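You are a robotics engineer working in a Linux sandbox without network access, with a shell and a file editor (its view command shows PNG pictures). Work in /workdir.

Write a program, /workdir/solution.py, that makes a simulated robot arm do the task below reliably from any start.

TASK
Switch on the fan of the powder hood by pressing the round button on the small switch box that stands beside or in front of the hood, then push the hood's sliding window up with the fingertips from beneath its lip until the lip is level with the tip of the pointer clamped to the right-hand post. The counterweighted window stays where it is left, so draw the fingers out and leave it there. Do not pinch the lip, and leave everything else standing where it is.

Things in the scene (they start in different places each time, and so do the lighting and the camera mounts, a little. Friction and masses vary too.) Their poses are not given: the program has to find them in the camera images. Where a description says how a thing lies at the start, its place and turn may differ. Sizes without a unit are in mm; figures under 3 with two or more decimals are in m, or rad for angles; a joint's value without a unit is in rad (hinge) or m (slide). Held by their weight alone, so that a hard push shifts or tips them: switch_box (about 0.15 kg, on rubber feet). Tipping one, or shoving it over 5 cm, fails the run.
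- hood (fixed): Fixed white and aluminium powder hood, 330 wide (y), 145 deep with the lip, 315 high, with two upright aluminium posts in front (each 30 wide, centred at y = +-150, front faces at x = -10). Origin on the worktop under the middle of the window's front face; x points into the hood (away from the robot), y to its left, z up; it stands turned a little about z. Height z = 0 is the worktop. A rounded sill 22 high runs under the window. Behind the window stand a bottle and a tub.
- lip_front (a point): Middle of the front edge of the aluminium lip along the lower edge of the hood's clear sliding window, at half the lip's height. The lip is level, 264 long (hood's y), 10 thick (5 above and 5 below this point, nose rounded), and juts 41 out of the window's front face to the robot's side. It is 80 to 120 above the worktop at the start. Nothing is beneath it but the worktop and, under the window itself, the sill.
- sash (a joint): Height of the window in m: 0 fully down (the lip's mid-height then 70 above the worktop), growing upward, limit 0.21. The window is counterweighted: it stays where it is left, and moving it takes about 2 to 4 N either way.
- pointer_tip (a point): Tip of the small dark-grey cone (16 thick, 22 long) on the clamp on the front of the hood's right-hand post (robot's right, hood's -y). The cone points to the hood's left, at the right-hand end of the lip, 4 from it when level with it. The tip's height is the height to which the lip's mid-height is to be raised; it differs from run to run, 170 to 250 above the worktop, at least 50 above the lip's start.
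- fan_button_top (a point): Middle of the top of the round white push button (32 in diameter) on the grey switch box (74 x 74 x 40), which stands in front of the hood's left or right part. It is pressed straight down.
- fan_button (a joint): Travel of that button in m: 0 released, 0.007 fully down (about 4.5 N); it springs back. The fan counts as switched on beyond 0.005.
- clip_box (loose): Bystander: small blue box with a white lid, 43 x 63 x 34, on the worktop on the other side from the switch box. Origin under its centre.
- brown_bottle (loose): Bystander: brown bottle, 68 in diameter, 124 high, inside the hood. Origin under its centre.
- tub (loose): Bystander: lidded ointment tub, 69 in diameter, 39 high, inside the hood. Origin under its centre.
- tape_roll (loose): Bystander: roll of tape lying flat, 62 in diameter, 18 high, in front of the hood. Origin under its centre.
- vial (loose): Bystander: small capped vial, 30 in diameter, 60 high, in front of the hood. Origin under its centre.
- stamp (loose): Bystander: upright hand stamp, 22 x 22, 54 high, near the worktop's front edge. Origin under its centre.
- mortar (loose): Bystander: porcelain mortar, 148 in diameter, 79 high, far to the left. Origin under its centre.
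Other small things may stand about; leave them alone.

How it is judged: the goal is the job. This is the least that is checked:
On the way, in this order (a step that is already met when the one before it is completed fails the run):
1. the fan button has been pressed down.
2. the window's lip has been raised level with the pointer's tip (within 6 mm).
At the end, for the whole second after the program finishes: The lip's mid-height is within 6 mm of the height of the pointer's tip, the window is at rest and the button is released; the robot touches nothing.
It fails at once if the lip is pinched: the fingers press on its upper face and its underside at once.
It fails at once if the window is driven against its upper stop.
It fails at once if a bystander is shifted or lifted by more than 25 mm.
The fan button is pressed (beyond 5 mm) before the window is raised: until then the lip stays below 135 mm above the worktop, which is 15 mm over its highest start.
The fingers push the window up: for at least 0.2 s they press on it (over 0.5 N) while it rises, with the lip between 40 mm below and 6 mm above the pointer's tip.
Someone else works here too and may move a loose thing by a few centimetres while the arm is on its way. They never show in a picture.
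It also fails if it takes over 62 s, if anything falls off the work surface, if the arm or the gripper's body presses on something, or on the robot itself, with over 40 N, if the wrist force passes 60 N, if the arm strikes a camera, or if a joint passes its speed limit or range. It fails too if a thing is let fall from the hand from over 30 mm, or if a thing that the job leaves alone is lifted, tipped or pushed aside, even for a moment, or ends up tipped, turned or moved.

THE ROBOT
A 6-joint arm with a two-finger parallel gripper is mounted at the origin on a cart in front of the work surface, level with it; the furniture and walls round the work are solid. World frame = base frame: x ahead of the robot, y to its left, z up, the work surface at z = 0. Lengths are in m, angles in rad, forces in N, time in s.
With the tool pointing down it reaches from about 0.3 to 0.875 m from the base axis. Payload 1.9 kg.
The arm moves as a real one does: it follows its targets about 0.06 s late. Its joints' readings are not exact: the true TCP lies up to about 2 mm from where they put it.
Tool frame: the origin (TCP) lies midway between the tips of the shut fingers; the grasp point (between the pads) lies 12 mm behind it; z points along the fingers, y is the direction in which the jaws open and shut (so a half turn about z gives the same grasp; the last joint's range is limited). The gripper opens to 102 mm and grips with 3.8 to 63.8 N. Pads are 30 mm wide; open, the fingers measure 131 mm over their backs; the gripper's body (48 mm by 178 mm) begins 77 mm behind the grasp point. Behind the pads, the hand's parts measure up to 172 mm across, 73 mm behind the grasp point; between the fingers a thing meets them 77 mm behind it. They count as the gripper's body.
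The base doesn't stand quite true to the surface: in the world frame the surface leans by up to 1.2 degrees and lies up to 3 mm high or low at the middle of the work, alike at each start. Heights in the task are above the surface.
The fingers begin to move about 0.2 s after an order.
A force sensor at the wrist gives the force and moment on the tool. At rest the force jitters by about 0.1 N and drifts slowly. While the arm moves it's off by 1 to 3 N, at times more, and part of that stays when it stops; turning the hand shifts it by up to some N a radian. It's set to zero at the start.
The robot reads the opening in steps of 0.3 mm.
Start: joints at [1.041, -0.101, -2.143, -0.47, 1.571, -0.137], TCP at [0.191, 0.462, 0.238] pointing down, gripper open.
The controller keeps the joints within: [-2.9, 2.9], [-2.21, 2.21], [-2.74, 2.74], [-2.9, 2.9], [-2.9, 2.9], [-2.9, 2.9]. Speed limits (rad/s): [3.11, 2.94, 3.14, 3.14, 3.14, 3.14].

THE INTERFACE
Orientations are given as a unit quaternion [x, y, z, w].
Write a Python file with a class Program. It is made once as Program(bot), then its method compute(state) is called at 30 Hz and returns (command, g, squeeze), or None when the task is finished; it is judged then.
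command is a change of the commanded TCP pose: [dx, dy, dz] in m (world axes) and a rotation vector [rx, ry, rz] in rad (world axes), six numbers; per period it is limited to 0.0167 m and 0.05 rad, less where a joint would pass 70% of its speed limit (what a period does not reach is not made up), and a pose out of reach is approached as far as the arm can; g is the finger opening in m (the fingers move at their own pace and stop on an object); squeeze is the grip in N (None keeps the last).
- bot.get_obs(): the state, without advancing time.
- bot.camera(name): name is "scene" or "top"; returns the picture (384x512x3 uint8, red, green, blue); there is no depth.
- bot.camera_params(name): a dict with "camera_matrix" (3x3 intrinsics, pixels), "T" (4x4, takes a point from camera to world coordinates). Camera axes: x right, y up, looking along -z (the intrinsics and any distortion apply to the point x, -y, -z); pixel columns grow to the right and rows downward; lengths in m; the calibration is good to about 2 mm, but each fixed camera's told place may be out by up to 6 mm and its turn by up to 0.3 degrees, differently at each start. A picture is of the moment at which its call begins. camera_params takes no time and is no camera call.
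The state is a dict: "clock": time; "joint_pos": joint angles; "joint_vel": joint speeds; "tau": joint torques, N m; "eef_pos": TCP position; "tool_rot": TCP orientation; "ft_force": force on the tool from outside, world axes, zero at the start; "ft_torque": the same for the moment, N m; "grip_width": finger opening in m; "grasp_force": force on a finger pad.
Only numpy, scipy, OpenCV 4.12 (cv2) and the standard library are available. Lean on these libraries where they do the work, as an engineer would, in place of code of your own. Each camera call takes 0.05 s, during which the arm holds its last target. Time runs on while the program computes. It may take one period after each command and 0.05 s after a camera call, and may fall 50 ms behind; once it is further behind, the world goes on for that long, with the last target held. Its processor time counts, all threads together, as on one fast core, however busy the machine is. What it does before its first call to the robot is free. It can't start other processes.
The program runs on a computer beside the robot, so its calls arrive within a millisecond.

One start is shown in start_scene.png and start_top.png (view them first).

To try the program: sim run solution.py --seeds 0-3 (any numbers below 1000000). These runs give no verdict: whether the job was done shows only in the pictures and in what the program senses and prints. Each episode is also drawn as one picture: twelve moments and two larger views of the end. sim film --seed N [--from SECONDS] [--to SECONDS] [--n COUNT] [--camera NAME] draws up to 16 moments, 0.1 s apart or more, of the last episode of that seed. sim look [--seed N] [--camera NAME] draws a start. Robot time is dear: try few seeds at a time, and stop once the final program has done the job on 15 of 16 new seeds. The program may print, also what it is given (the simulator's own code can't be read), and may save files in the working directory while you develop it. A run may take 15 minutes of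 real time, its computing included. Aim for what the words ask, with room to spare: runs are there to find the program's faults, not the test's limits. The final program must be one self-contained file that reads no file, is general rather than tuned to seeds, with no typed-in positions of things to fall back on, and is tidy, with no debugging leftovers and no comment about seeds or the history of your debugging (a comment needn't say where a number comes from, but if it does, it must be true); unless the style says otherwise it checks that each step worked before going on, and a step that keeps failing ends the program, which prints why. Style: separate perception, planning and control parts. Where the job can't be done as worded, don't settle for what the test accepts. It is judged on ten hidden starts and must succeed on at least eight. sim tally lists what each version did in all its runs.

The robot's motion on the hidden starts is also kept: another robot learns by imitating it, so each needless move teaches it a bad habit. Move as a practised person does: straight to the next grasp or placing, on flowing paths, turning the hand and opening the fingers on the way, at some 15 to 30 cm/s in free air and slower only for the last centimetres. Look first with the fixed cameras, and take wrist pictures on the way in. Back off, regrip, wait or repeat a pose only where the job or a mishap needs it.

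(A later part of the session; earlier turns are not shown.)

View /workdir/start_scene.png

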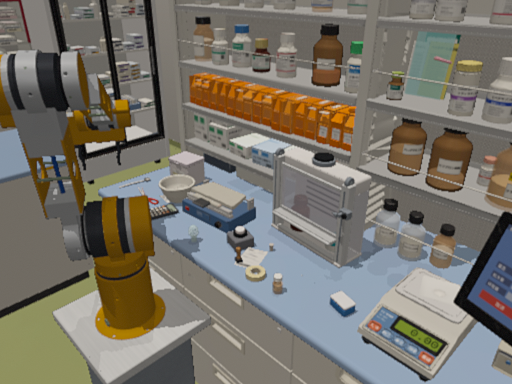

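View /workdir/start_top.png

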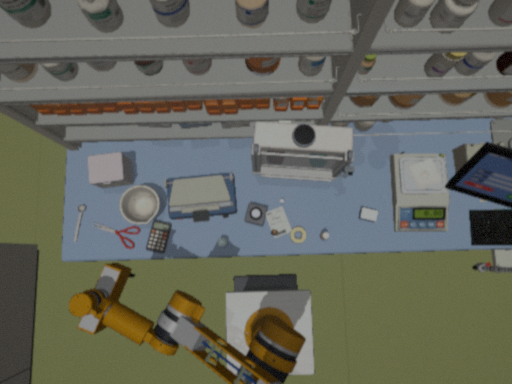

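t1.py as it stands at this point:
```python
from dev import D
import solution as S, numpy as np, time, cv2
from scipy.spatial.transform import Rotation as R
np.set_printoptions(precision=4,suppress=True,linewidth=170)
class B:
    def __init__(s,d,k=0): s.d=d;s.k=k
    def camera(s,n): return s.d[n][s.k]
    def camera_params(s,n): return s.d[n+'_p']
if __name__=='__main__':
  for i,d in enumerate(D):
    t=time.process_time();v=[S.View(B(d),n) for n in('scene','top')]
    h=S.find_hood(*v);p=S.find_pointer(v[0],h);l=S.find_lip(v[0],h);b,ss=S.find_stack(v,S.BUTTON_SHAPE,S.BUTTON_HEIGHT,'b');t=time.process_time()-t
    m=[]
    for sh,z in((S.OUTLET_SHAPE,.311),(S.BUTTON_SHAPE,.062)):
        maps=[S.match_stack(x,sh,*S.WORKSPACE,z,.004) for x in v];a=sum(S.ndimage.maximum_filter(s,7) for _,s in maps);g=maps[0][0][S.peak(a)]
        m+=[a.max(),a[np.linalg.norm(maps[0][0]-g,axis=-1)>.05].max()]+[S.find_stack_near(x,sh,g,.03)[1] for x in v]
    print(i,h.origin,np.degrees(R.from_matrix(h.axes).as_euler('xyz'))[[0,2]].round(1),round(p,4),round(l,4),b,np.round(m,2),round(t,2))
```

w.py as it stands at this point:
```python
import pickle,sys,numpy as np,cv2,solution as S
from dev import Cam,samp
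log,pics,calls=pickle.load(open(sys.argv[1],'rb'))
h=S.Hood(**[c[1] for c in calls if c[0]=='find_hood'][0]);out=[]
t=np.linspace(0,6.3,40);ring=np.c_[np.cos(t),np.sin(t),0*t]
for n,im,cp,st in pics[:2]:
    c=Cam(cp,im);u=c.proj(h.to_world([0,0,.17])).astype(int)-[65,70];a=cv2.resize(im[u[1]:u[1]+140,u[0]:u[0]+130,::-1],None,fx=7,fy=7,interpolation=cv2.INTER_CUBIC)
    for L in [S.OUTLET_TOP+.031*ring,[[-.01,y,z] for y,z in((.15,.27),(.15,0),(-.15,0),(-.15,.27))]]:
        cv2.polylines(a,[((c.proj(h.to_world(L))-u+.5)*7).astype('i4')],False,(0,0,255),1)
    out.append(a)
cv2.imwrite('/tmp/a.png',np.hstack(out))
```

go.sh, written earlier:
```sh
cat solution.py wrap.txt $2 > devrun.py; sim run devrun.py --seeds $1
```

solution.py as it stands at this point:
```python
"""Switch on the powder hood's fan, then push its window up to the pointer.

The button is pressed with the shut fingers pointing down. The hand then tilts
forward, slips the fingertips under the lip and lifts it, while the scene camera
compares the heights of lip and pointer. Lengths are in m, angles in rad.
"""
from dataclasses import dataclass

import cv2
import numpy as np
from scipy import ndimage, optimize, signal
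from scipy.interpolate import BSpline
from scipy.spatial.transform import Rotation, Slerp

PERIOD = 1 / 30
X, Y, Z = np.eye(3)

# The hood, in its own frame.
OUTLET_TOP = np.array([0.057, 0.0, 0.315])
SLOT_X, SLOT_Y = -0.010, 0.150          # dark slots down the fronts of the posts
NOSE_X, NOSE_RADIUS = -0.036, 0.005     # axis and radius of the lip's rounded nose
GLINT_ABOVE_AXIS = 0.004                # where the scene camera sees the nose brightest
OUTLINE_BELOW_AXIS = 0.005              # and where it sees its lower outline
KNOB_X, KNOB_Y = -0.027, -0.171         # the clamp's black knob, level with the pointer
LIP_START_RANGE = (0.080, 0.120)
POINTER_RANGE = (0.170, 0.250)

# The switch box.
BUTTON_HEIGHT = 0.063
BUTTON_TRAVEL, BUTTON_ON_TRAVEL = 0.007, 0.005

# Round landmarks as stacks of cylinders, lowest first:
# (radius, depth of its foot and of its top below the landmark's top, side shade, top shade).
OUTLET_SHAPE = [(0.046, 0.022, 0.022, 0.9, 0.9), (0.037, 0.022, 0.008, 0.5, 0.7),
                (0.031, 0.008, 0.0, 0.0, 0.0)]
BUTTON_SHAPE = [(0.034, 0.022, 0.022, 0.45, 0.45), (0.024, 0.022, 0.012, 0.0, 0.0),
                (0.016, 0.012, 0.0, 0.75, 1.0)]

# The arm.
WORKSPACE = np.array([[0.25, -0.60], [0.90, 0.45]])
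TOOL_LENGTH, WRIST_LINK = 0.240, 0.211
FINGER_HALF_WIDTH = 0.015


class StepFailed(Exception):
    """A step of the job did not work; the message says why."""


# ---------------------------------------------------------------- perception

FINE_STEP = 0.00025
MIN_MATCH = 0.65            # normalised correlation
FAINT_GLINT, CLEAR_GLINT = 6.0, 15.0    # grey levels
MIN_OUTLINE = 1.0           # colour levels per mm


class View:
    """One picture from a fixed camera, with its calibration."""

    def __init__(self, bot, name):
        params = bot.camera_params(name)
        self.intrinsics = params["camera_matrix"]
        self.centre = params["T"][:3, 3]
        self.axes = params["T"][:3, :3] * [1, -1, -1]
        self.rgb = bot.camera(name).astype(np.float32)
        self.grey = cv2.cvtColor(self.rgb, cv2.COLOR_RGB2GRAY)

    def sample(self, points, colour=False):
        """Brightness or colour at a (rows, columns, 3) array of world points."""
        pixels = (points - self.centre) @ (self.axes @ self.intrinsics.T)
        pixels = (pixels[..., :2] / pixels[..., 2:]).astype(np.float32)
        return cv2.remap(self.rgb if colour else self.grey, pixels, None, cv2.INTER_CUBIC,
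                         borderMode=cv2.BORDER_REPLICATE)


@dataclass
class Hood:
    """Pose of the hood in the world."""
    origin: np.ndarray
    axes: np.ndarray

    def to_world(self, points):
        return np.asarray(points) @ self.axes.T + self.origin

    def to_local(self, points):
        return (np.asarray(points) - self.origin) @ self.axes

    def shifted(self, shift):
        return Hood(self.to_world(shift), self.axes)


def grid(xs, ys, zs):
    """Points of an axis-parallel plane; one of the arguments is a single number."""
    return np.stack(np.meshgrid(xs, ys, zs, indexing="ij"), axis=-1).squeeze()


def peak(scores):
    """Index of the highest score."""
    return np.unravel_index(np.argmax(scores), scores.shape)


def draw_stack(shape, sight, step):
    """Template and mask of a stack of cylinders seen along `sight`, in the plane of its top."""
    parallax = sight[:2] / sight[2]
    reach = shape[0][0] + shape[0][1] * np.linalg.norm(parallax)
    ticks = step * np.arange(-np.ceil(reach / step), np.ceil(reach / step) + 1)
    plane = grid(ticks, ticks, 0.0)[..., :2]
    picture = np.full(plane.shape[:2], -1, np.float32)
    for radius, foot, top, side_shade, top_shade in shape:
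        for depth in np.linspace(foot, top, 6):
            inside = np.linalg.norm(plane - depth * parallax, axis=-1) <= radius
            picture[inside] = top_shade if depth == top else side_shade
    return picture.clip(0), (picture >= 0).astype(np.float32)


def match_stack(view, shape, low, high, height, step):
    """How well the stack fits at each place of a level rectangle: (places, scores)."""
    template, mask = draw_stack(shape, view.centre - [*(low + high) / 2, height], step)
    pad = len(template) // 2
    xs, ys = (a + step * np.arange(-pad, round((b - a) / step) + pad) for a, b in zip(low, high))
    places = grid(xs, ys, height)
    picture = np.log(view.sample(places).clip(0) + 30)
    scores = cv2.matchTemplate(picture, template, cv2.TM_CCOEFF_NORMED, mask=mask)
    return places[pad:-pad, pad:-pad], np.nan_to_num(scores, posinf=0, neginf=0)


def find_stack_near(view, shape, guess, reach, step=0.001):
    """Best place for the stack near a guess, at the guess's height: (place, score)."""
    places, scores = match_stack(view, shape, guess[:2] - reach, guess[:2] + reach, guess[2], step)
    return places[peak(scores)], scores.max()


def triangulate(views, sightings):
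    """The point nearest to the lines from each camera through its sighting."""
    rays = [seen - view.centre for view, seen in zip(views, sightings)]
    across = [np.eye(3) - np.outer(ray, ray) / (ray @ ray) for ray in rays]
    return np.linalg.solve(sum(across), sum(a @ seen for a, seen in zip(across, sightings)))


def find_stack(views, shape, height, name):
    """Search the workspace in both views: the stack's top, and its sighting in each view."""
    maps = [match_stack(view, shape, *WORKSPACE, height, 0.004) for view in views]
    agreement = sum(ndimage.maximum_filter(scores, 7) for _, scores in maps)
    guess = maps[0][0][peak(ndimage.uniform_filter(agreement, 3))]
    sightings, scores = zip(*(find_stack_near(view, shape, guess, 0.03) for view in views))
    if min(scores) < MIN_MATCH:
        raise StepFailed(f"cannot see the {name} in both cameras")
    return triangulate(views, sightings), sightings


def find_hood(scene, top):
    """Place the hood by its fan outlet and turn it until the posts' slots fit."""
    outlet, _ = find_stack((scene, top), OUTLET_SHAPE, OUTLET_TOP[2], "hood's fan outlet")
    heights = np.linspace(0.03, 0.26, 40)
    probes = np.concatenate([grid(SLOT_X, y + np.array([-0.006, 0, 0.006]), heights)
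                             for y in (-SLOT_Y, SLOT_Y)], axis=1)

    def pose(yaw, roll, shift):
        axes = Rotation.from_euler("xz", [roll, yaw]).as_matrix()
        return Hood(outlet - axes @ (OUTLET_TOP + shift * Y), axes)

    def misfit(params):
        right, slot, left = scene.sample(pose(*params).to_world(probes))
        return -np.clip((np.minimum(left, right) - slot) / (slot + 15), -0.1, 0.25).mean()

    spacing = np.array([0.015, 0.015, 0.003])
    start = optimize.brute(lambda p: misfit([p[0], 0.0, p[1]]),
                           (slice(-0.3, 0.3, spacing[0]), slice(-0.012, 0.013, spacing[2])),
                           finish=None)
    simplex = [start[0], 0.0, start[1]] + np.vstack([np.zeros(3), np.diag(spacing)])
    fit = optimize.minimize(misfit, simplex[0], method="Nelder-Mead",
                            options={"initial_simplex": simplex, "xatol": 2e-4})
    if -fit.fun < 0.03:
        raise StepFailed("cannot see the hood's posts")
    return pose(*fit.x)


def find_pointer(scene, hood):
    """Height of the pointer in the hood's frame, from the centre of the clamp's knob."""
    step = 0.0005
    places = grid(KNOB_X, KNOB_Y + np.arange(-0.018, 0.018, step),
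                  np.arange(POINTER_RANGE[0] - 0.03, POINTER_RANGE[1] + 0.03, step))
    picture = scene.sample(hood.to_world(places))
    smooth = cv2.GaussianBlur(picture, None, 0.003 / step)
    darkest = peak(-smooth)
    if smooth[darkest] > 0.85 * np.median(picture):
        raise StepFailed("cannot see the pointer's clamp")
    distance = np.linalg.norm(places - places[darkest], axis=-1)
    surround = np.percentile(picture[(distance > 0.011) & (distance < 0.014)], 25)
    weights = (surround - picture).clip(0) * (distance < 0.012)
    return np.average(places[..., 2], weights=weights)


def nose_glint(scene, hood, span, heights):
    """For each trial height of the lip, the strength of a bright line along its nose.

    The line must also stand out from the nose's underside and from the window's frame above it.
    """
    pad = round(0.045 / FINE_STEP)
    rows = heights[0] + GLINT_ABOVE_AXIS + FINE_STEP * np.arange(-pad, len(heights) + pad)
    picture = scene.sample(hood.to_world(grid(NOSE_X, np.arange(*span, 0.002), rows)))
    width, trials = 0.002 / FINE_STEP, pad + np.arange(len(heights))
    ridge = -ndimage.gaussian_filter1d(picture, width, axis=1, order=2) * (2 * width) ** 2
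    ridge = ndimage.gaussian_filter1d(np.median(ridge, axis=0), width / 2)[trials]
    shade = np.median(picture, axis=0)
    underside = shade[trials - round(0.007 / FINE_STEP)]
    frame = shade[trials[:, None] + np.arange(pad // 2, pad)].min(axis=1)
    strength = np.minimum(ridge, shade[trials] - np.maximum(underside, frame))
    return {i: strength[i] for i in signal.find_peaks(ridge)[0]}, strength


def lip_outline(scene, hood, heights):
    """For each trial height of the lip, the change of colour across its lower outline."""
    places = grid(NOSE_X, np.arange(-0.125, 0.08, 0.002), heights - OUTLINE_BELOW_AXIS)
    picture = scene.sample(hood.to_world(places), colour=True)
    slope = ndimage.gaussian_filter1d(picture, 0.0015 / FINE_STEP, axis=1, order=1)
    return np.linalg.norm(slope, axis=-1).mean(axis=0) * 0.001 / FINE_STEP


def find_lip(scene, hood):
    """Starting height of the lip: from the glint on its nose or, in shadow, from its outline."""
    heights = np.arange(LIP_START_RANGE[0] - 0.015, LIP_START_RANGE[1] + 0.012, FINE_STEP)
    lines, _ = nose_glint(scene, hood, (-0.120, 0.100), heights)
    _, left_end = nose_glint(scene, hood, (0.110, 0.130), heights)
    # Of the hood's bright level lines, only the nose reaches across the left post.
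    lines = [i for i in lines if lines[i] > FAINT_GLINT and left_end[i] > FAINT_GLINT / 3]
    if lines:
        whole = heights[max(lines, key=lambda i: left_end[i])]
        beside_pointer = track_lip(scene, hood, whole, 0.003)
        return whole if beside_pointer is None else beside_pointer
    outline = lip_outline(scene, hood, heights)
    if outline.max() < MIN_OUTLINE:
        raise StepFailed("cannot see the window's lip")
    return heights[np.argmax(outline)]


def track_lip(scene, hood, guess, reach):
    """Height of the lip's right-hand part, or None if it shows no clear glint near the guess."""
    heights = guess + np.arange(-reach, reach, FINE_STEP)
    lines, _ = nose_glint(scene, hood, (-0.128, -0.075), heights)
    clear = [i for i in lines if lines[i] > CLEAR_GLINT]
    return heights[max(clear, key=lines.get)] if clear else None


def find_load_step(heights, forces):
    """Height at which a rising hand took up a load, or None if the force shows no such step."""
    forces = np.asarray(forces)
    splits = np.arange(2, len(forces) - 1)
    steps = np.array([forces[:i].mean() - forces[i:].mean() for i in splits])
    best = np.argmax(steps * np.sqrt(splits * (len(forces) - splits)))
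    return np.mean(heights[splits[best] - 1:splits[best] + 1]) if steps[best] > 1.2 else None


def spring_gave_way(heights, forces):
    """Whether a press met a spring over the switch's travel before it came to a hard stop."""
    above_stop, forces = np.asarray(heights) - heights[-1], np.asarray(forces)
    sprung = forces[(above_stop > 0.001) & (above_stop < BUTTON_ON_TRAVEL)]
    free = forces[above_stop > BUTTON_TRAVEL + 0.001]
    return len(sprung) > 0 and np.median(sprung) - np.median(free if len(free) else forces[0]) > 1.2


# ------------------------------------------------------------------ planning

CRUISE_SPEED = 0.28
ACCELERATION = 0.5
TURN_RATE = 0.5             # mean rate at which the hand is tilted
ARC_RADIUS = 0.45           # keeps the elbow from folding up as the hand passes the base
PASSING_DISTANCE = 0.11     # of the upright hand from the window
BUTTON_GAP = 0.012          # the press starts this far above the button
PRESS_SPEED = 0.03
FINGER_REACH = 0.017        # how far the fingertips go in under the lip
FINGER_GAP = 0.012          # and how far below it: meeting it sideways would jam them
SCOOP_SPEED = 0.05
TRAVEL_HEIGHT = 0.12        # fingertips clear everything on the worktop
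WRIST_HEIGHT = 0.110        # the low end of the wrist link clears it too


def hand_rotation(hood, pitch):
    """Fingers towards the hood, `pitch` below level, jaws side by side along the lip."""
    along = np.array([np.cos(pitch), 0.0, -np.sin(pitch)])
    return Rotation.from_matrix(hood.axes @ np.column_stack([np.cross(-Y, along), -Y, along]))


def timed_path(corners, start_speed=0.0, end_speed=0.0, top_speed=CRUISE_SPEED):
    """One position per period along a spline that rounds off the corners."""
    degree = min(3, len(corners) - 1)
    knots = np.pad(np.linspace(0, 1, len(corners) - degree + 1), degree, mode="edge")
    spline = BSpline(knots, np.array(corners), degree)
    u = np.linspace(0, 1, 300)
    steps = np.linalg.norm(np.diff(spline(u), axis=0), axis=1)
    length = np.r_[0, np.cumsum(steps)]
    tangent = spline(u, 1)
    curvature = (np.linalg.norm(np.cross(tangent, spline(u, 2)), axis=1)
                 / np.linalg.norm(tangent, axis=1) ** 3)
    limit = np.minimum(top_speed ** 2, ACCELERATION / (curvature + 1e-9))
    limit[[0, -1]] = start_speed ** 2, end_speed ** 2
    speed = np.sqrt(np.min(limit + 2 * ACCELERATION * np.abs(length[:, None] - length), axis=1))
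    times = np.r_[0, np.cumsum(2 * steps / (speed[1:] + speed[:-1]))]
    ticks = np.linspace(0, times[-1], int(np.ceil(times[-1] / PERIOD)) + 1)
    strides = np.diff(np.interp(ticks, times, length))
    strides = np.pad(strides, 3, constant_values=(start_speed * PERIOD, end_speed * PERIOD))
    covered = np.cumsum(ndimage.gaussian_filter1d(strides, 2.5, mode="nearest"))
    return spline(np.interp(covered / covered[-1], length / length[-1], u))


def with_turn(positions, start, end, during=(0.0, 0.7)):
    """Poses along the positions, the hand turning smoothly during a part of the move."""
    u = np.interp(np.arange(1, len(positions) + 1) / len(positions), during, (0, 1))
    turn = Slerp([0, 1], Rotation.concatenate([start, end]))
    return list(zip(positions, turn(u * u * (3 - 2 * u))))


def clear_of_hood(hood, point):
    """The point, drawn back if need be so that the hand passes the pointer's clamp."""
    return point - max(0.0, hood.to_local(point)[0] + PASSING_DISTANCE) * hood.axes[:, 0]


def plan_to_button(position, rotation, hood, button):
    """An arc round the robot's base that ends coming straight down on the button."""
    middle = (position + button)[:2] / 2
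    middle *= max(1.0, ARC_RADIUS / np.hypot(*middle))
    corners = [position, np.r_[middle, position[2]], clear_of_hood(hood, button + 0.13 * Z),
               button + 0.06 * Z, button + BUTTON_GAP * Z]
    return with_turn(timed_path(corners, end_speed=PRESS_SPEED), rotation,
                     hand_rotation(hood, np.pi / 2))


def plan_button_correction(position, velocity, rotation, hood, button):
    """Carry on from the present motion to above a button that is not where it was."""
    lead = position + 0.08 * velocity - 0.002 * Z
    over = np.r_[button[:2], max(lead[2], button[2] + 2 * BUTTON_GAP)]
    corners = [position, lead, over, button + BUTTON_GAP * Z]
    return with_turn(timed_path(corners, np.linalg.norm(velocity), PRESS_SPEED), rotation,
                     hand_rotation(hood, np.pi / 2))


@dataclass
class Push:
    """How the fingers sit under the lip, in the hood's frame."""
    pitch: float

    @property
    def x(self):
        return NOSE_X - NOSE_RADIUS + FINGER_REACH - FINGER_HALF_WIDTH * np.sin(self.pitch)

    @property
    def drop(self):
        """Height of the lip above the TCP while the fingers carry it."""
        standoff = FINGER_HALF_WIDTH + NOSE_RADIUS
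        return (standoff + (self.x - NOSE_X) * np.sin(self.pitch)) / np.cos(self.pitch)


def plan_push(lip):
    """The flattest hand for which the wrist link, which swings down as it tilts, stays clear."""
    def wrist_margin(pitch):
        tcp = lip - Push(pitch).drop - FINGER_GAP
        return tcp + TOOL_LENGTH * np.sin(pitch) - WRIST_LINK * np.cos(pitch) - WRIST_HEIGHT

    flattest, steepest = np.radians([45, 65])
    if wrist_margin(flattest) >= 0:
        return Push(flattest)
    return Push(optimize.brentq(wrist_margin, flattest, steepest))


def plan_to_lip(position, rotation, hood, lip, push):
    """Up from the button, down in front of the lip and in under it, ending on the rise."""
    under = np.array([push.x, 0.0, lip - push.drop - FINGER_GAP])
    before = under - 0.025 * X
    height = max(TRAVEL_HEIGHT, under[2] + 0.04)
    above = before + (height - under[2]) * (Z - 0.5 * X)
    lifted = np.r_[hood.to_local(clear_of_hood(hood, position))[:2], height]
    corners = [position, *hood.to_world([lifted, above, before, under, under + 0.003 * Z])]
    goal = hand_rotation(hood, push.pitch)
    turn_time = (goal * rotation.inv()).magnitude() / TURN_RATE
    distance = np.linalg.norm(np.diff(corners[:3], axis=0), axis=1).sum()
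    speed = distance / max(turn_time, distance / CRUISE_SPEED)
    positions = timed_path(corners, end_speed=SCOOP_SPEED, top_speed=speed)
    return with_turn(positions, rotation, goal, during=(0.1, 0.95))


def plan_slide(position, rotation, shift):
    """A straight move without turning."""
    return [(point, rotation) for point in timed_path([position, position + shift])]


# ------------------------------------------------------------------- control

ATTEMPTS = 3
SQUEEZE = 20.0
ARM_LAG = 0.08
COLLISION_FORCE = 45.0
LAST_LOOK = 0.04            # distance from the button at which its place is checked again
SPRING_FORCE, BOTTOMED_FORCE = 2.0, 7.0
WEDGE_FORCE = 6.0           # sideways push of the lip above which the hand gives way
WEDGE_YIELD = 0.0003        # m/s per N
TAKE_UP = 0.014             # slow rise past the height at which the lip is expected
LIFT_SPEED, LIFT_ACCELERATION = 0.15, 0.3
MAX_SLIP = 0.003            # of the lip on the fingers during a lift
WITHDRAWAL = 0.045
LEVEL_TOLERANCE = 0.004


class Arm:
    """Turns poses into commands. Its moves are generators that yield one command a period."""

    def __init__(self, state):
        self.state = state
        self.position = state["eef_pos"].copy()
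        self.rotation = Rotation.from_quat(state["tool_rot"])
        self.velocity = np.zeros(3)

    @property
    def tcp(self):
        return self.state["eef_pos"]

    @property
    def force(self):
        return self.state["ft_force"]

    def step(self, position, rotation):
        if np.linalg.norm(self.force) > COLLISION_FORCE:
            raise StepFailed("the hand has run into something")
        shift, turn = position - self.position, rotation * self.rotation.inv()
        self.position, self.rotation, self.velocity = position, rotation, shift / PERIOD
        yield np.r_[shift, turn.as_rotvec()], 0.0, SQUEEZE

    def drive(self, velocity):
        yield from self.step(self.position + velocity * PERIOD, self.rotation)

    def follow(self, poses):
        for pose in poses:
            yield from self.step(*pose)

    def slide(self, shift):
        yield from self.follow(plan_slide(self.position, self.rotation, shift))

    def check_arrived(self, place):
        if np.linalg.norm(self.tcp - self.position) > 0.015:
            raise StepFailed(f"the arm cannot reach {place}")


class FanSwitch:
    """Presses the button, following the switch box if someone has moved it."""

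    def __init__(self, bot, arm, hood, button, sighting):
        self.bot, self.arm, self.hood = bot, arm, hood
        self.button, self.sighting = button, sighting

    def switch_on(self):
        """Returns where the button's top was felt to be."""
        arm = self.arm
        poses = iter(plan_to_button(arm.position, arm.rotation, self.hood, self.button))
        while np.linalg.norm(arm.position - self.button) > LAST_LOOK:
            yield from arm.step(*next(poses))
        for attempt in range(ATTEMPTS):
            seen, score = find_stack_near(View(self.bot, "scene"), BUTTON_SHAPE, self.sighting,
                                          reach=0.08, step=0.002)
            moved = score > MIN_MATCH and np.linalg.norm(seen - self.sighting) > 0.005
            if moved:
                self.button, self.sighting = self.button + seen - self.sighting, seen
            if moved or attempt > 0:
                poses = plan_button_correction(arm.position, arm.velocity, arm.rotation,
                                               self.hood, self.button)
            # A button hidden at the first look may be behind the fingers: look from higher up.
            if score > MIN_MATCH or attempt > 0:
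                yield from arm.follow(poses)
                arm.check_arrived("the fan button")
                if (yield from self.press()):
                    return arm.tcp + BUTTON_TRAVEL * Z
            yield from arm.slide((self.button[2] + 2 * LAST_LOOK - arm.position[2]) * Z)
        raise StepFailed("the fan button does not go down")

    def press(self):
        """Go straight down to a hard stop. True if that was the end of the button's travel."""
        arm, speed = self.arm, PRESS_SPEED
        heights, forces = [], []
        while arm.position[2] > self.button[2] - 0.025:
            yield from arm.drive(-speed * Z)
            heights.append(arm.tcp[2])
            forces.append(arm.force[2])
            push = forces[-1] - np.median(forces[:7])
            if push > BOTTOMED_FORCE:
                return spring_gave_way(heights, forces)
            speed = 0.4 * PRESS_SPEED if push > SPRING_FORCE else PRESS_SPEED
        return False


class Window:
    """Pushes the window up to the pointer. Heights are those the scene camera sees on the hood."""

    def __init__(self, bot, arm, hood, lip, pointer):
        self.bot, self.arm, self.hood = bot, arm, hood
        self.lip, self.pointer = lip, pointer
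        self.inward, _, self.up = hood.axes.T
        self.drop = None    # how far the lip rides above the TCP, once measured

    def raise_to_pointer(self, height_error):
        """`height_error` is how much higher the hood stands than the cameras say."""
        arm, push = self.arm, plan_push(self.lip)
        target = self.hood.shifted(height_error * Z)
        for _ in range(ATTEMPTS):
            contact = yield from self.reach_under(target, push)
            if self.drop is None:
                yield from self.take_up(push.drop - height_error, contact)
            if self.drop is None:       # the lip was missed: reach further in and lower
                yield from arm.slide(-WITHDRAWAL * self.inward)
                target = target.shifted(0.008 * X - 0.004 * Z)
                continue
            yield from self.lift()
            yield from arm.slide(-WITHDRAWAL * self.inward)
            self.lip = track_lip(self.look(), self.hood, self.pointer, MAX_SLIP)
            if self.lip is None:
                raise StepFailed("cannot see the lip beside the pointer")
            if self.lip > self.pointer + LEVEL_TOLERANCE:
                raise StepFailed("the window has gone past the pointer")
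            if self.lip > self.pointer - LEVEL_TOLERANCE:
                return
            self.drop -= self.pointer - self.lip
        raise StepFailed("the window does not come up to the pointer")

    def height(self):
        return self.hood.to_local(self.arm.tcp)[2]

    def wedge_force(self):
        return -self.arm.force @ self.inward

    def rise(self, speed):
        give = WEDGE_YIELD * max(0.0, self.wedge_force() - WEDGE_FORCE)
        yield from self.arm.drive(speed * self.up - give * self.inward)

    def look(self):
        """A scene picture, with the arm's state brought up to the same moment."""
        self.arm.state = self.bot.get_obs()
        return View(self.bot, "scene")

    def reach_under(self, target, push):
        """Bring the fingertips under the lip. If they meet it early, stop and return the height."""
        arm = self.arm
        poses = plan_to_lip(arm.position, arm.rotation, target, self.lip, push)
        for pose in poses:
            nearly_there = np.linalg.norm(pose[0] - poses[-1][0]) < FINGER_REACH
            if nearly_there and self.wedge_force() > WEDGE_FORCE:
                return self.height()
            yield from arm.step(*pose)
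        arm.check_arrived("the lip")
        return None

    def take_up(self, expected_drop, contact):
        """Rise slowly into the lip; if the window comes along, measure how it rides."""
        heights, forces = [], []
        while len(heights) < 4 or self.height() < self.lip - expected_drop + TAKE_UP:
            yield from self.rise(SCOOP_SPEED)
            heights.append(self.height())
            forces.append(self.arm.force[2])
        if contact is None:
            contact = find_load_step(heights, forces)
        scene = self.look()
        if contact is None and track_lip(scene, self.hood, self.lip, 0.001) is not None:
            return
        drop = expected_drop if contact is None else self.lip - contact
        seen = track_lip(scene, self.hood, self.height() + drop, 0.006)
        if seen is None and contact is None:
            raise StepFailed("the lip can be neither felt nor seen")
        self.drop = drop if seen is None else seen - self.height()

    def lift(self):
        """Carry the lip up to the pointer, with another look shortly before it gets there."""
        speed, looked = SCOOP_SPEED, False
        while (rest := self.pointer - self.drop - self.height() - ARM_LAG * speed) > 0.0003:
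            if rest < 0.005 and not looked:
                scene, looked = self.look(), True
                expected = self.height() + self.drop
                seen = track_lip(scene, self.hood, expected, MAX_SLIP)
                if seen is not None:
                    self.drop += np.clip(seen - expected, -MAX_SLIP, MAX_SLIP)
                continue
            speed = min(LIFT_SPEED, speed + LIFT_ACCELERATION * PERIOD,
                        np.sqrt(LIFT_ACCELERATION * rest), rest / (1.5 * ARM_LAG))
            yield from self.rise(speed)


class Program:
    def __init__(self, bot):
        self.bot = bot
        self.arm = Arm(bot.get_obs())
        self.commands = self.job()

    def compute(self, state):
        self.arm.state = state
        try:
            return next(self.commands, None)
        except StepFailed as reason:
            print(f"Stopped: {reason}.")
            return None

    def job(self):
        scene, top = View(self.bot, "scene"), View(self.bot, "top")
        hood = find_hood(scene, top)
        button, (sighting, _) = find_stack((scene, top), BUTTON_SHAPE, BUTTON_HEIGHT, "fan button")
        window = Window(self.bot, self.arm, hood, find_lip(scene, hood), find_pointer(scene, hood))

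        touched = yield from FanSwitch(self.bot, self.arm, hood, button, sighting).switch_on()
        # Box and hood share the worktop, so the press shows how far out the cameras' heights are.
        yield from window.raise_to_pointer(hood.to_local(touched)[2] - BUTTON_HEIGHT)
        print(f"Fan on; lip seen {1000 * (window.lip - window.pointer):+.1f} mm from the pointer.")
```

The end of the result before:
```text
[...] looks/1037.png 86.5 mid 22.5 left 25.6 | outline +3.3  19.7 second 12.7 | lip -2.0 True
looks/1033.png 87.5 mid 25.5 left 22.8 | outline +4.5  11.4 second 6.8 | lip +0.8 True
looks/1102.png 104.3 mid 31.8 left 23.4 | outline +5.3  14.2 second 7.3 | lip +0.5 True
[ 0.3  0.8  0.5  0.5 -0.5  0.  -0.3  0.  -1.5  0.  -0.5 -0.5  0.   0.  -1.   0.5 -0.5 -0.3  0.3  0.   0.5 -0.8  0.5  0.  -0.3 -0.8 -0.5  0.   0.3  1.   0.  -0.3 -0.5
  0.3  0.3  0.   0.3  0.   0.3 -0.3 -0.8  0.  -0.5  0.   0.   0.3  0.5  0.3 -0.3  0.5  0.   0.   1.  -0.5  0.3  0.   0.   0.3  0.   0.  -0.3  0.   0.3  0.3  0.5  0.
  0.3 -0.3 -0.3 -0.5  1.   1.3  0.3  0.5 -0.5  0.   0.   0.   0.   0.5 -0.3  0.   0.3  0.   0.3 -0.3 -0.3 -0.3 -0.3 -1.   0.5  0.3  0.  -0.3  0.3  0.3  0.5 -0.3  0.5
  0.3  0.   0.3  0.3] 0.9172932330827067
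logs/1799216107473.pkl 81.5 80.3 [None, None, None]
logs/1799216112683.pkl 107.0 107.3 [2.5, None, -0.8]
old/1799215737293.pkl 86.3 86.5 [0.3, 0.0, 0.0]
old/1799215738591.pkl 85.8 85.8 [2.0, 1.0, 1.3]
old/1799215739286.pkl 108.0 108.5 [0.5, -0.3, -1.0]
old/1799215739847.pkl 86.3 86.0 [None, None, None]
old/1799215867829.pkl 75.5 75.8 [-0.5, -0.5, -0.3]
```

```bash
cd /workdir; cat > fz.py <<'E'
import pickle,glob,numpy as np,solution as S,sys
np.set_printoptions(precision=1,suppress=True,linewidth=200)
for f in sys.argv[1:]:
    log,pics,calls=pickle.load(open(f,'rb'));c=lambda n:[x[1] for x in calls if x[0]==n];h=S.Hood(**c('find_hood')[0]);pu=S.Push(**c('plan_push')[0])
    P=h.to_local([x[0]['eef_pos'] for x in log]);F=np.array([x[0]['ft_force'] for x in log]);H=P[:,2]+(P[:,0]-pu.x)*np.tan(pu.pitch);zc=c('find_load_step')[0]
    k=[i for i in range(len(P)) if P[i,0]>-.045 and P[i,2]>zc and abs(P[i,1])<.01 and P[i,2]>P[i-1,2]][0]
    print(f);print(' h',(H[k-12:k+8]-H[k])*1000);print(' Fz',F[k-12:k+8,2]);print(' Fx',F[k-12:k+8,0])
E
python3 fz.py logs/* old/17992157* old/1799215867829.pkl
```

```text
logs/1799216107473.pkl
 h [-31.9 -30.4 -28.4 -25.9 -23.1 -19.7 -16.  -12.6  -9.9  -7.3  -4.6  -2.    0.    1.6   3.5   5.7   7.7   9.4  11.   12.6]
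 Fz [-1.3 -1.9 -2.2 -2.5 -1.8 -1.3 -0.9 -0.3 -0.9 -0.1 -0.5 -1.1 -5.3 -4.  -3.1 -2.3 -1.9 -2.6 -2.4 -2. ]
 Fx [ 0.8  0.1 -0.5  0.1  0.4  0.7  1.4  0.7  0.1  0.5  0.7  0.1 -6.  -4.2 -1.6 -2.6 -2.7 -2.8 -2.1 -2.5]
logs/1799216112683.pkl
 h [-30.7 -27.7 -24.3 -20.8 -17.8 -15.1 -12.5  -9.9  -7.3  -5.   -2.9  -1.    0.    0.9   2.1   3.4   4.8   6.2   7.7   9.3]
 Fz [ 0.1 -0.3 -0.2  0.4 -0.2  0.7 -0.3  0.4  0.7  0.7  0.3  0.2 -1.6 -2.9 -2.7 -2.5 -3.  -3.8 -3.  -2.7]
 Fx [ 0.5 -0.2 -0.   0.1  1.2  1.5  1.4  0.5  0.   0.2  0.6  0.5  0.3  0.2 -0.3 -0.1 -0.3 -0.8 -0.4 -0.3]
old/1799215737293.pkl
 h [-33.3 -30.9 -28.2 -25.2 -22.1 -18.8 -15.1 -12.   -9.2  -6.8  -4.1  -1.7   0.    1.5   3.1   4.8   6.4   7.9   9.2  10.6]
 Fz [-1.4 -1.2 -0.4 -0.3  0.3  0.3  0.6  0.4 -0.5  0.1  0.1  0.7 -2.1 -2.8 -1.9 -1.5 -1.9 -2.2 -2.8 -2. ]
 Fx [ 1.6  1.7  1.9  1.2  0.6  0.2  0.8  1.1  1.2  0.3  0.1  0.3 -0.2 -0.2  0.1 -0.3  0.3  0.6  0.7 -0. ]
old/1799215738591.pkl
 h [-31.3 -29.2 -26.6 -23.7 -20.4 -16.7 -13.5 -10.8  -8.2  -5.9  -3.3  -1.7   0.    2.    3.9   5.8   7.4   8.9  10.3  11.7]
 Fz [-1.   1.  -0.1  0.2 -0.9  0.6  0.2 -0.2 -1.2 -1.6 -1.8 -1.8 -3.4 -3.  -3.4 -3.  -2.8 -3.3 -2.9 -3.1]
 Fx [-0.7  0.8  0.7  1.3  0.3  0.4  0.3  0.3  1.4  0.1  0.9 -0.6  1.1  0.3  0.7  0.6 -0.2  0.7  0.2 -0.5]
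old/1799215739286.pkl
 h [-29.3 -27.  -24.4 -21.3 -18.  -15.4 -13.  -10.6  -8.2  -5.6  -3.3  -1.2   0.    1.3   2.8   4.3   5.7   7.2   8.7  10.2]
 Fz [-1.4 -0.7 -0.6  0.2 -0.4 -0.9 -1.5 -1.3 -0.8 -0.6 -1.  -1.1 -3.8 -3.2 -4.2 -3.4 -4.1 -4.1 -3.5 -4.3]
 Fx [-1.1  0.4  0.3 -0.  -0.5 -0.1 -0.1 -0.3  0.2 -0.2 -0.1 -0.6 -1.6 -1.3 -1.9 -1.5 -1.  -0.5 -0.7 -0.5]
old/1799215739847.pkl
 h [-27.1 -23.7 -20.7 -17.9 -15.2 -12.4  -9.8  -7.5  -5.5  -3.7  -2.2  -0.9   0.    0.8   1.8   3.1   4.6   6.2   7.7  12.1]
 Fz [-0.6 -0.6 -1.5 -2.  -2.  -1.2 -0.2 -0.  -0.7 -0.6 -0.6 -0.6 -3.  -3.9 -3.2 -3.1 -2.3 -2.2 -2.9 -1.5]
 Fx [-0.8 -1.2 -0.5 -1.  -1.8 -1.3 -0.6 -0.7 -1.  -1.2 -0.7 -0.1 -1.  -0.8 -0.7 -1.  -0.5 -0.2  0.2 -4.4]
old/1799215867829.pkl
 h [-33.6 -30.4 -27.  -23.3 -19.4 -16.1 -13.4 -11.1  -8.4  -6.   -3.7  -1.5   0.    1.    2.1   3.4   4.6   6.    7.4   8.9]
 Fz [-0.2  0.6  0.8  0.7  0.6  0.5 -0.5 -0.2  0.6  0.8  0.5 -0.6 -4.7 -2.8 -3.3 -3.3 -3.3 -3.3 -3.3 -2.9]
 Fx [ 0.7  0.  -0.2 -1.3  0.   0.4  0.3 -0.1  0.8  0.4  0.3  0.5 -1.3 -1.1 -0.6 -0.5 -0.7 -1.1 -0.8 -0.7]
```

```bash
cd /workdir; python3 - <<'E'
s=open('solution.py').read()
def rep(a,b):
    global s
    assert s.count(a)==1,a
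    s=s.replace(a,b)
rep("OUTLINE_BELOW_AXIS = 0.005 ","OUTLINE_BELOW_AXIS = 0.0055")
a=s.index("def find_load_step");b=s.index("def spring_gave_way")
s=s[:a]+'''def find_load_step(heights, forces):
    """Height at which a rising hand took up a load: a sudden, lasting drop in the upward force."""
    splits = np.arange(2, len(forces) - 1)
    sudden = -np.diff(forces)[splits - 1]
    lasting = np.array([np.mean(forces[max(i - 6, 0):i]) - np.mean(forces[i:i + 6]) for i in splits])
    best = np.argmax(sudden + 1.5 * lasting)
    if lasting[best] < MIN_FORCE_STEP:
        return None
    return (heights[splits[best] - 1] + heights[splits[best]]) / 2


'''+s[b:]
rep("""    return len(sprung) > 0 and np.median(sprung) - np.median(free if len(free) else forces[0]) > 1.2
""","""    baseline = np.median(free) if len(free) else forces[0]
    return len(sprung) > 0 and np.median(sprung) - baseline > MIN_FORCE_STEP
""")
rep("MIN_OUTLINE = 1.0           # colour levels per mm","MIN_OUTLINE = 1.0           # colour levels per mm\nMIN_FORCE_STEP = 1.2")
rep("MAX_SLIP = 0.003            # of the lip on the fingers during a lift\n","")
rep("LEVEL_TOLERANCE = 0.004","LEVEL_TOLERANCE = 0.004")
a=s.index("class Window:");b=s.index("class Program:")
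s=s[:a]+'''class Window:
    """Pushes the window up to the pointer. Heights are those the scene camera sees on the hood.

    While the fingers carry the lip it rides a fixed drop above them. The drop is measured by
    touch, which works in any light, and by camera whenever the lip shows a clear glint.
    """

    def __init__(self, bot, arm, hood, lip, pointer):
        self.bot, self.arm, self.hood = bot, arm, hood
        self.lip, self.pointer = lip, pointer
        self.inward, _, self.up = hood.axes.T
        self.push = plan_push(lip)
        self.drops = []
        self.heights, self.forces = [], []      # record of the present push

    def raise_to_pointer(self, height_error):
        """`height_error` is how much higher the hood stands than the cameras say."""
        target = self.hood.shifted(height_error * Z)
        for _ in range(ATTEMPTS):
            yield from self.reach_under(target)
            if not self.drops:
                yield from self.take_up(self.push.drop - height_error)
            if self.drops:
                yield from self.lift()
            yield from self.arm.slide(-WITHDRAWAL * self.inward)
            if not self.drops:
                target = target.shifted(0.008 * X - 0.004 * Z)      # missed: further in, and lower
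            elif self.is_level():
                return
        raise StepFailed("the window does not come up to the pointer")

    def height(self):
        """The TCP's height, counting how the fingers' slope lifts the lip as they go further in."""
        x, _, z = self.hood.to_local(self.arm.tcp)
        return z + (x - self.push.x) * np.tan(self.push.pitch)

    def carried_height(self):
        return self.height() + np.median(self.drops)

    def wedge_force(self):
        return -self.arm.force @ self.inward

    def record(self):
        self.heights.append(self.height())
        self.forces.append(self.arm.force[2])

    def rise(self, speed):
        give = WEDGE_YIELD * max(0.0, self.wedge_force() - WEDGE_FORCE)
        yield from self.arm.drive(speed * self.up - give * self.inward)
        self.record()

    def look_for_lip(self, guess, reach):
        self.arm.state = self.bot.get_obs()
        return track_lip(View(self.bot, "scene"), self.hood, guess, reach)

    def reach_under(self, target):
        """Bring the fingertips under the lip, stopping short if they meet it early."""
        arm = self.arm
        self.heights, self.forces = [], []
        poses = plan_to_lip(arm.position, arm.rotation, target, self.lip, self.push)
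        for pose in poses:
            yield from arm.step(*pose)
            if np.linalg.norm(pose[0] - poses[-1][0]) < FINGER_REACH:
                self.record()
                if self.wedge_force() > WEDGE_FORCE:
                    break
        arm.check_arrived("the lip")

    def take_up(self, expected_drop):
        """Rise slowly into the lip; if the window comes along, measure the drop."""
        while len(self.heights) < 6 or self.height() < self.lip - expected_drop + TAKE_UP:
            yield from self.rise(SCOOP_SPEED)
        contact = find_load_step(self.heights, self.forces)
        if contact is None:
            seen = self.look_for_lip(self.lip + TAKE_UP, TAKE_UP - 0.003)
        else:
            self.drops = [self.lip - contact]
            seen = self.look_for_lip(self.carried_height(), 0.009)
        if seen is not None:
            drop = seen - self.height()
            self.drops = [felt for felt in self.drops if abs(felt - drop) < LEVEL_TOLERANCE] + [drop]

    def lift(self):
        """Carry the lip up to the pointer, with another look shortly before it gets there."""
        speed, looked = SCOOP_SPEED, False
        while (rest := self.pointer - self.carried_height() - ARM_LAG * speed) > 0.0003:
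            if rest < 0.005 and not looked:
                seen, looked = self.look_for_lip(self.carried_height(), LEVEL_TOLERANCE), True
                if seen is not None:
                    self.drops.append(seen - self.height())
                continue
            speed = min(LIFT_SPEED, speed + LIFT_ACCELERATION * PERIOD,
                        np.sqrt(LIFT_ACCELERATION * rest), rest / (1.5 * ARM_LAG))
            yield from self.rise(speed)

    def is_level(self):
        """With the hand drawn back, check the result; if the lip is low, prepare another push."""
        seen = self.look_for_lip(self.pointer, 0.008)
        if seen is None:
            if self.arm.force[2] - np.median(self.forces[-20:]) < MIN_FORCE_STEP:
                raise StepFailed("the lip was neither felt nor seen at the pointer")
            print("The lip was felt on the fingers up to the pointer, but is in shadow there.")
            return True
        if seen > self.pointer + LEVEL_TOLERANCE:
            raise StepFailed("the window has gone past the pointer")
        print(f"The lip is seen {1000 * (seen - self.pointer):+.1f} mm from the pointer.")
        self.lip, self.drops = seen, [seen - self.heights[-1]]
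        return seen > self.pointer - LEVEL_TOLERANCE


'''+s[b:]
rep('''        # Box and hood share''','''        print("The fan is switched on.")
        # Box and hood share''')
rep('''        print(f"Fan on; lip seen {1000 * (window.lip - window.pointer):+.1f} mm from the pointer.")
''','')
open('solution.py','w').write(s)
w=open('wrap.txt').read()
w=w.replace("[m(l and l-h.to_local(p[3]['eef_pos'])[2]) for","[m(l and l-h.to_local(p[3]['eef_pos'])@[np.tan(pu.pitch),0,1]+pu.x*np.tan(pu.pitch)) for").replace("zip(c('track_lip')[1:],s.bot.pics[-len(c('track_lip'))+1:])","zip(c('track_lip')[-3:-1],s.bot.pics[-3:-1])")
open('wrap.txt','w').write(w)
s=open('fz.py').read()
s=s[:s.index("    print(f);")]+"    print(f,[round(1000*float(S.find_load_step(H[k-n:k+8],F[k-n:k+8,2])-H[k]),1) for n in (4,8,12,16)],S.find_load_step(H[k-14:k],F[k-14:k,2]))\n"
open('fz2.py','w').write(s)
E
awk 'length>100' solution.py; python3 fz2.py logs/* old/17992157* old/1799215867829.pkl; python3 t1.py | cut -c1-62; mv logs/* old; sh go.sh 102,106 touch.txt
```

```text
    lasting = np.array([np.mean(forces[max(i - 6, 0):i]) - np.mean(forces[i:i + 6]) for i in splits])
            self.drops = [felt for felt in self.drops if abs(felt - drop) < LEVEL_TOLERANCE] + [drop]
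logs/1799216107473.pkl [-1.0, -1.0, -1.0, -1.0] None
logs/1799216112683.pkl [-0.5, -0.5, -0.5, -0.5] None
old/1799215737293.pkl [-0.8, -0.8, -0.8, -0.8] None
old/1799215738591.pkl [-0.9, -0.9, -0.9, -0.9] 0.03521538197169337
old/1799215739286.pkl [-0.6, -0.6, -0.6, -0.6] None
old/1799215739847.pkl [-0.4, -0.4, -0.4, -0.4] None
old/1799215867829.pkl [-0.8, -0.8, -0.8, -0.8] None
0 [ 0.6113 -0.0844 -0.0027] [-0.6  5. ] 0.2384 0.1165 [ 0.422 
1 [ 0.6206 -0.1645  0.0004] [-0.5 -5.1] 0.2142 0.0888 [ 0.4523
2 [ 0.6048 -0.1524  0.0002] [-0.7 -4.1] 0.1762 0.0975 [ 0.3586
3 [ 0.5898 -0.2535  0.0023] [-1.1  1.2] 0.2025 0.102 [0.4293 0
4 [ 0.6202 -0.1018 -0.0006] [-1.1 -2.1] 0.1979 0.1095 [0.4414 
5 [ 0.6078 -0.1896  0.0018] [-0.7 -4.6] 0.176 0.098 [ 0.3787 -
6 [ 0.6106 -0.1551  0.0064] [-0.7 -1.2] 0.2212 0.1143 [ 0.4476
7 [ 0.5849 -0.0784 -0.0047] [-0.6  4.8] 0.1705 0.0913 [ 0.4114
8 [ 0.6273 -0.1565  0.0032] [-0.5  4.2] 0.2341 0.0995 [ 0.4579
9 [ 0.6044 -0.0847  0.0027] [-1.2  3. ] 0.2042 0.108 [ 0.4577 
10 [ 0.6127 -0.1534  0.0053] [-0.7 -4.6] 0.2482 0.1 [ 0.4372 -
11 [ 0.5754 -0.1832 -0.0042] [-0.9 -5.1] 0.1733 0.0863 [ 0.485
12 [ 0.5791 -0.0955 -0.0038] [-1.   2.7] 0.2329 0.0943 [0.4282
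13 [ 0.6272 -0.0933 -0.    ] [-1.  -2.3] 0.2139 0.094 [ 0.4018
14 [ 0.6229 -0.1474  0.0022] [-0.7  4.8] 0.2284 0.0848 [ 0.481
15 [ 0.6215 -0.1024 -0.0029] [-0.6 -5. ] 0.2249 0.0958 [0.4513
seed 102: ran (18.74 s, 0.17 s of it while the program computed)
  peaks (forces smoothed over 0.04 s; joint_speed as a share of its limit): {'wrist_N': 29.35, 'joint_speed': 0.63}
  printed:
    The fan is switched on.
    The lip was felt on the fingers up to the pointer, but is in shadow there.
    cone 11 [25.   24.93 24.88 24.89] [ 5.7  7.3  8.7 10.3]
    lip 59 [18.03 17.8  17.55 17.47] [0.1 0.2 0.  2.6]
    logs/1799216857692.pkl
    lip0 82.0 ptr 236.5 pitch 55 zerr 8.5 drop exp 25.8 felt [33.0] seen [None, None]
    button [ 0.446 -0.405  0.063] z err -5.6 relook [(array([0., 0.]), 0.82)] Fmax after [19.3  7.7 21.3]
seed 106: ran (19.72 s, 0.09 s of it while the program computed)
  peaks (forces smoothed over 0.04 s; joint_speed as a share of its limit): {'wrist_N': 22.53, 'joint_speed': 0.62}
  printed:
    The fan is switched on.
    The lip is seen -2.0 mm from the pointer.
    cone 86 [5.54 5.33 5.25 5.16] [-0.2  0.7  1.7  3.3]
    lip 62 [-0.17 -0.4  -0.63 -0.82] [ 0.1 -0.2 -0.1  1.9]
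    logs/1799216859928.pkl
    lip0 107.0 ptr 194.0 pitch 50 zerr -3.6 drop exp 35.2 felt [30.9] seen [33.4, None]
    button [ 0.446 -0.029  0.073] z err 9.8 relook [(array([-2., -2.]), 0.87)] Fmax after [8.  2.8 5.8]
seed 102 drawn, picture: /workdir/pics/film_40_102.png
seed 106 drawn, picture: /workdir/pics/film_40_106.png
2 run
```

```bash
cd /workdir; python3 - <<'E'
s=open('solution.py').read()
def rep(a,b):
    global s
    assert s.count(a)==1,a
    s=s.replace(a,b)
rep("GLINT_ABOVE_AXIS = 0.004 ","GLINT_ABOVE_AXIS = 0.0045")
rep("    lasting = np.array([np.mean(forces[max(i - 6, 0):i]) - np.mean(forces[i:i + 6]) for i in splits])","    lasting = np.array([np.mean(forces[:i][-6:]) - np.mean(forces[i:][:6]) for i in splits])")
rep("""            self.drops = [felt for felt in self.drops if abs(felt - drop) < LEVEL_TOLERANCE] + [drop]
""","""            agreeing = [felt for felt in self.drops if abs(felt - drop) < LEVEL_TOLERANCE]
            self.drops = agreeing + [drop]
""")
open('solution.py','w').write(s)
E
sed -i 's/\[-.047,-.152,pointer+.04\],\[-.047,-.152,pointer+.024\]/[-.055,-.152,pointer+.05],[-.055,-.152,pointer+.034]/' touch.txt; sh go.sh 102 touch.txt; python3 w.py $(ls logs/* | tail -1)
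```

View /tmp/a.png

```text
seed 102: ran (20.17 s, 0.17 s of it while the program computed)
  peaks (forces smoothed over 0.04 s; joint_speed as a share of its limit): {'wrist_N': 18.21, 'joint_speed': 0.63}
  printed:
    The fan is switched on.
    The lip was felt on the fingers up to the pointer, but is in shadow there.
    cone 75 [18.13 18.01 17.91 17.85] [0.4 1.6 2.8 3.8]
    lip 38 [18.02 17.78 17.54 17.42] [0.5 0.2 0.3 3.3]
    logs/1799216914702.pkl
    lip0 82.0 ptr 236.5 pitch 55 zerr 8.5 drop exp 25.8 felt [33.0] seen [None, None]
    button [ 0.446 -0.405  0.063] z err -5.6 relook [(array([0., 0.]), 0.82)] Fmax after [12.6  6.3  6.5]
seed 102 drawn, picture: /workdir/pics/film_41_102.png
1 run
```

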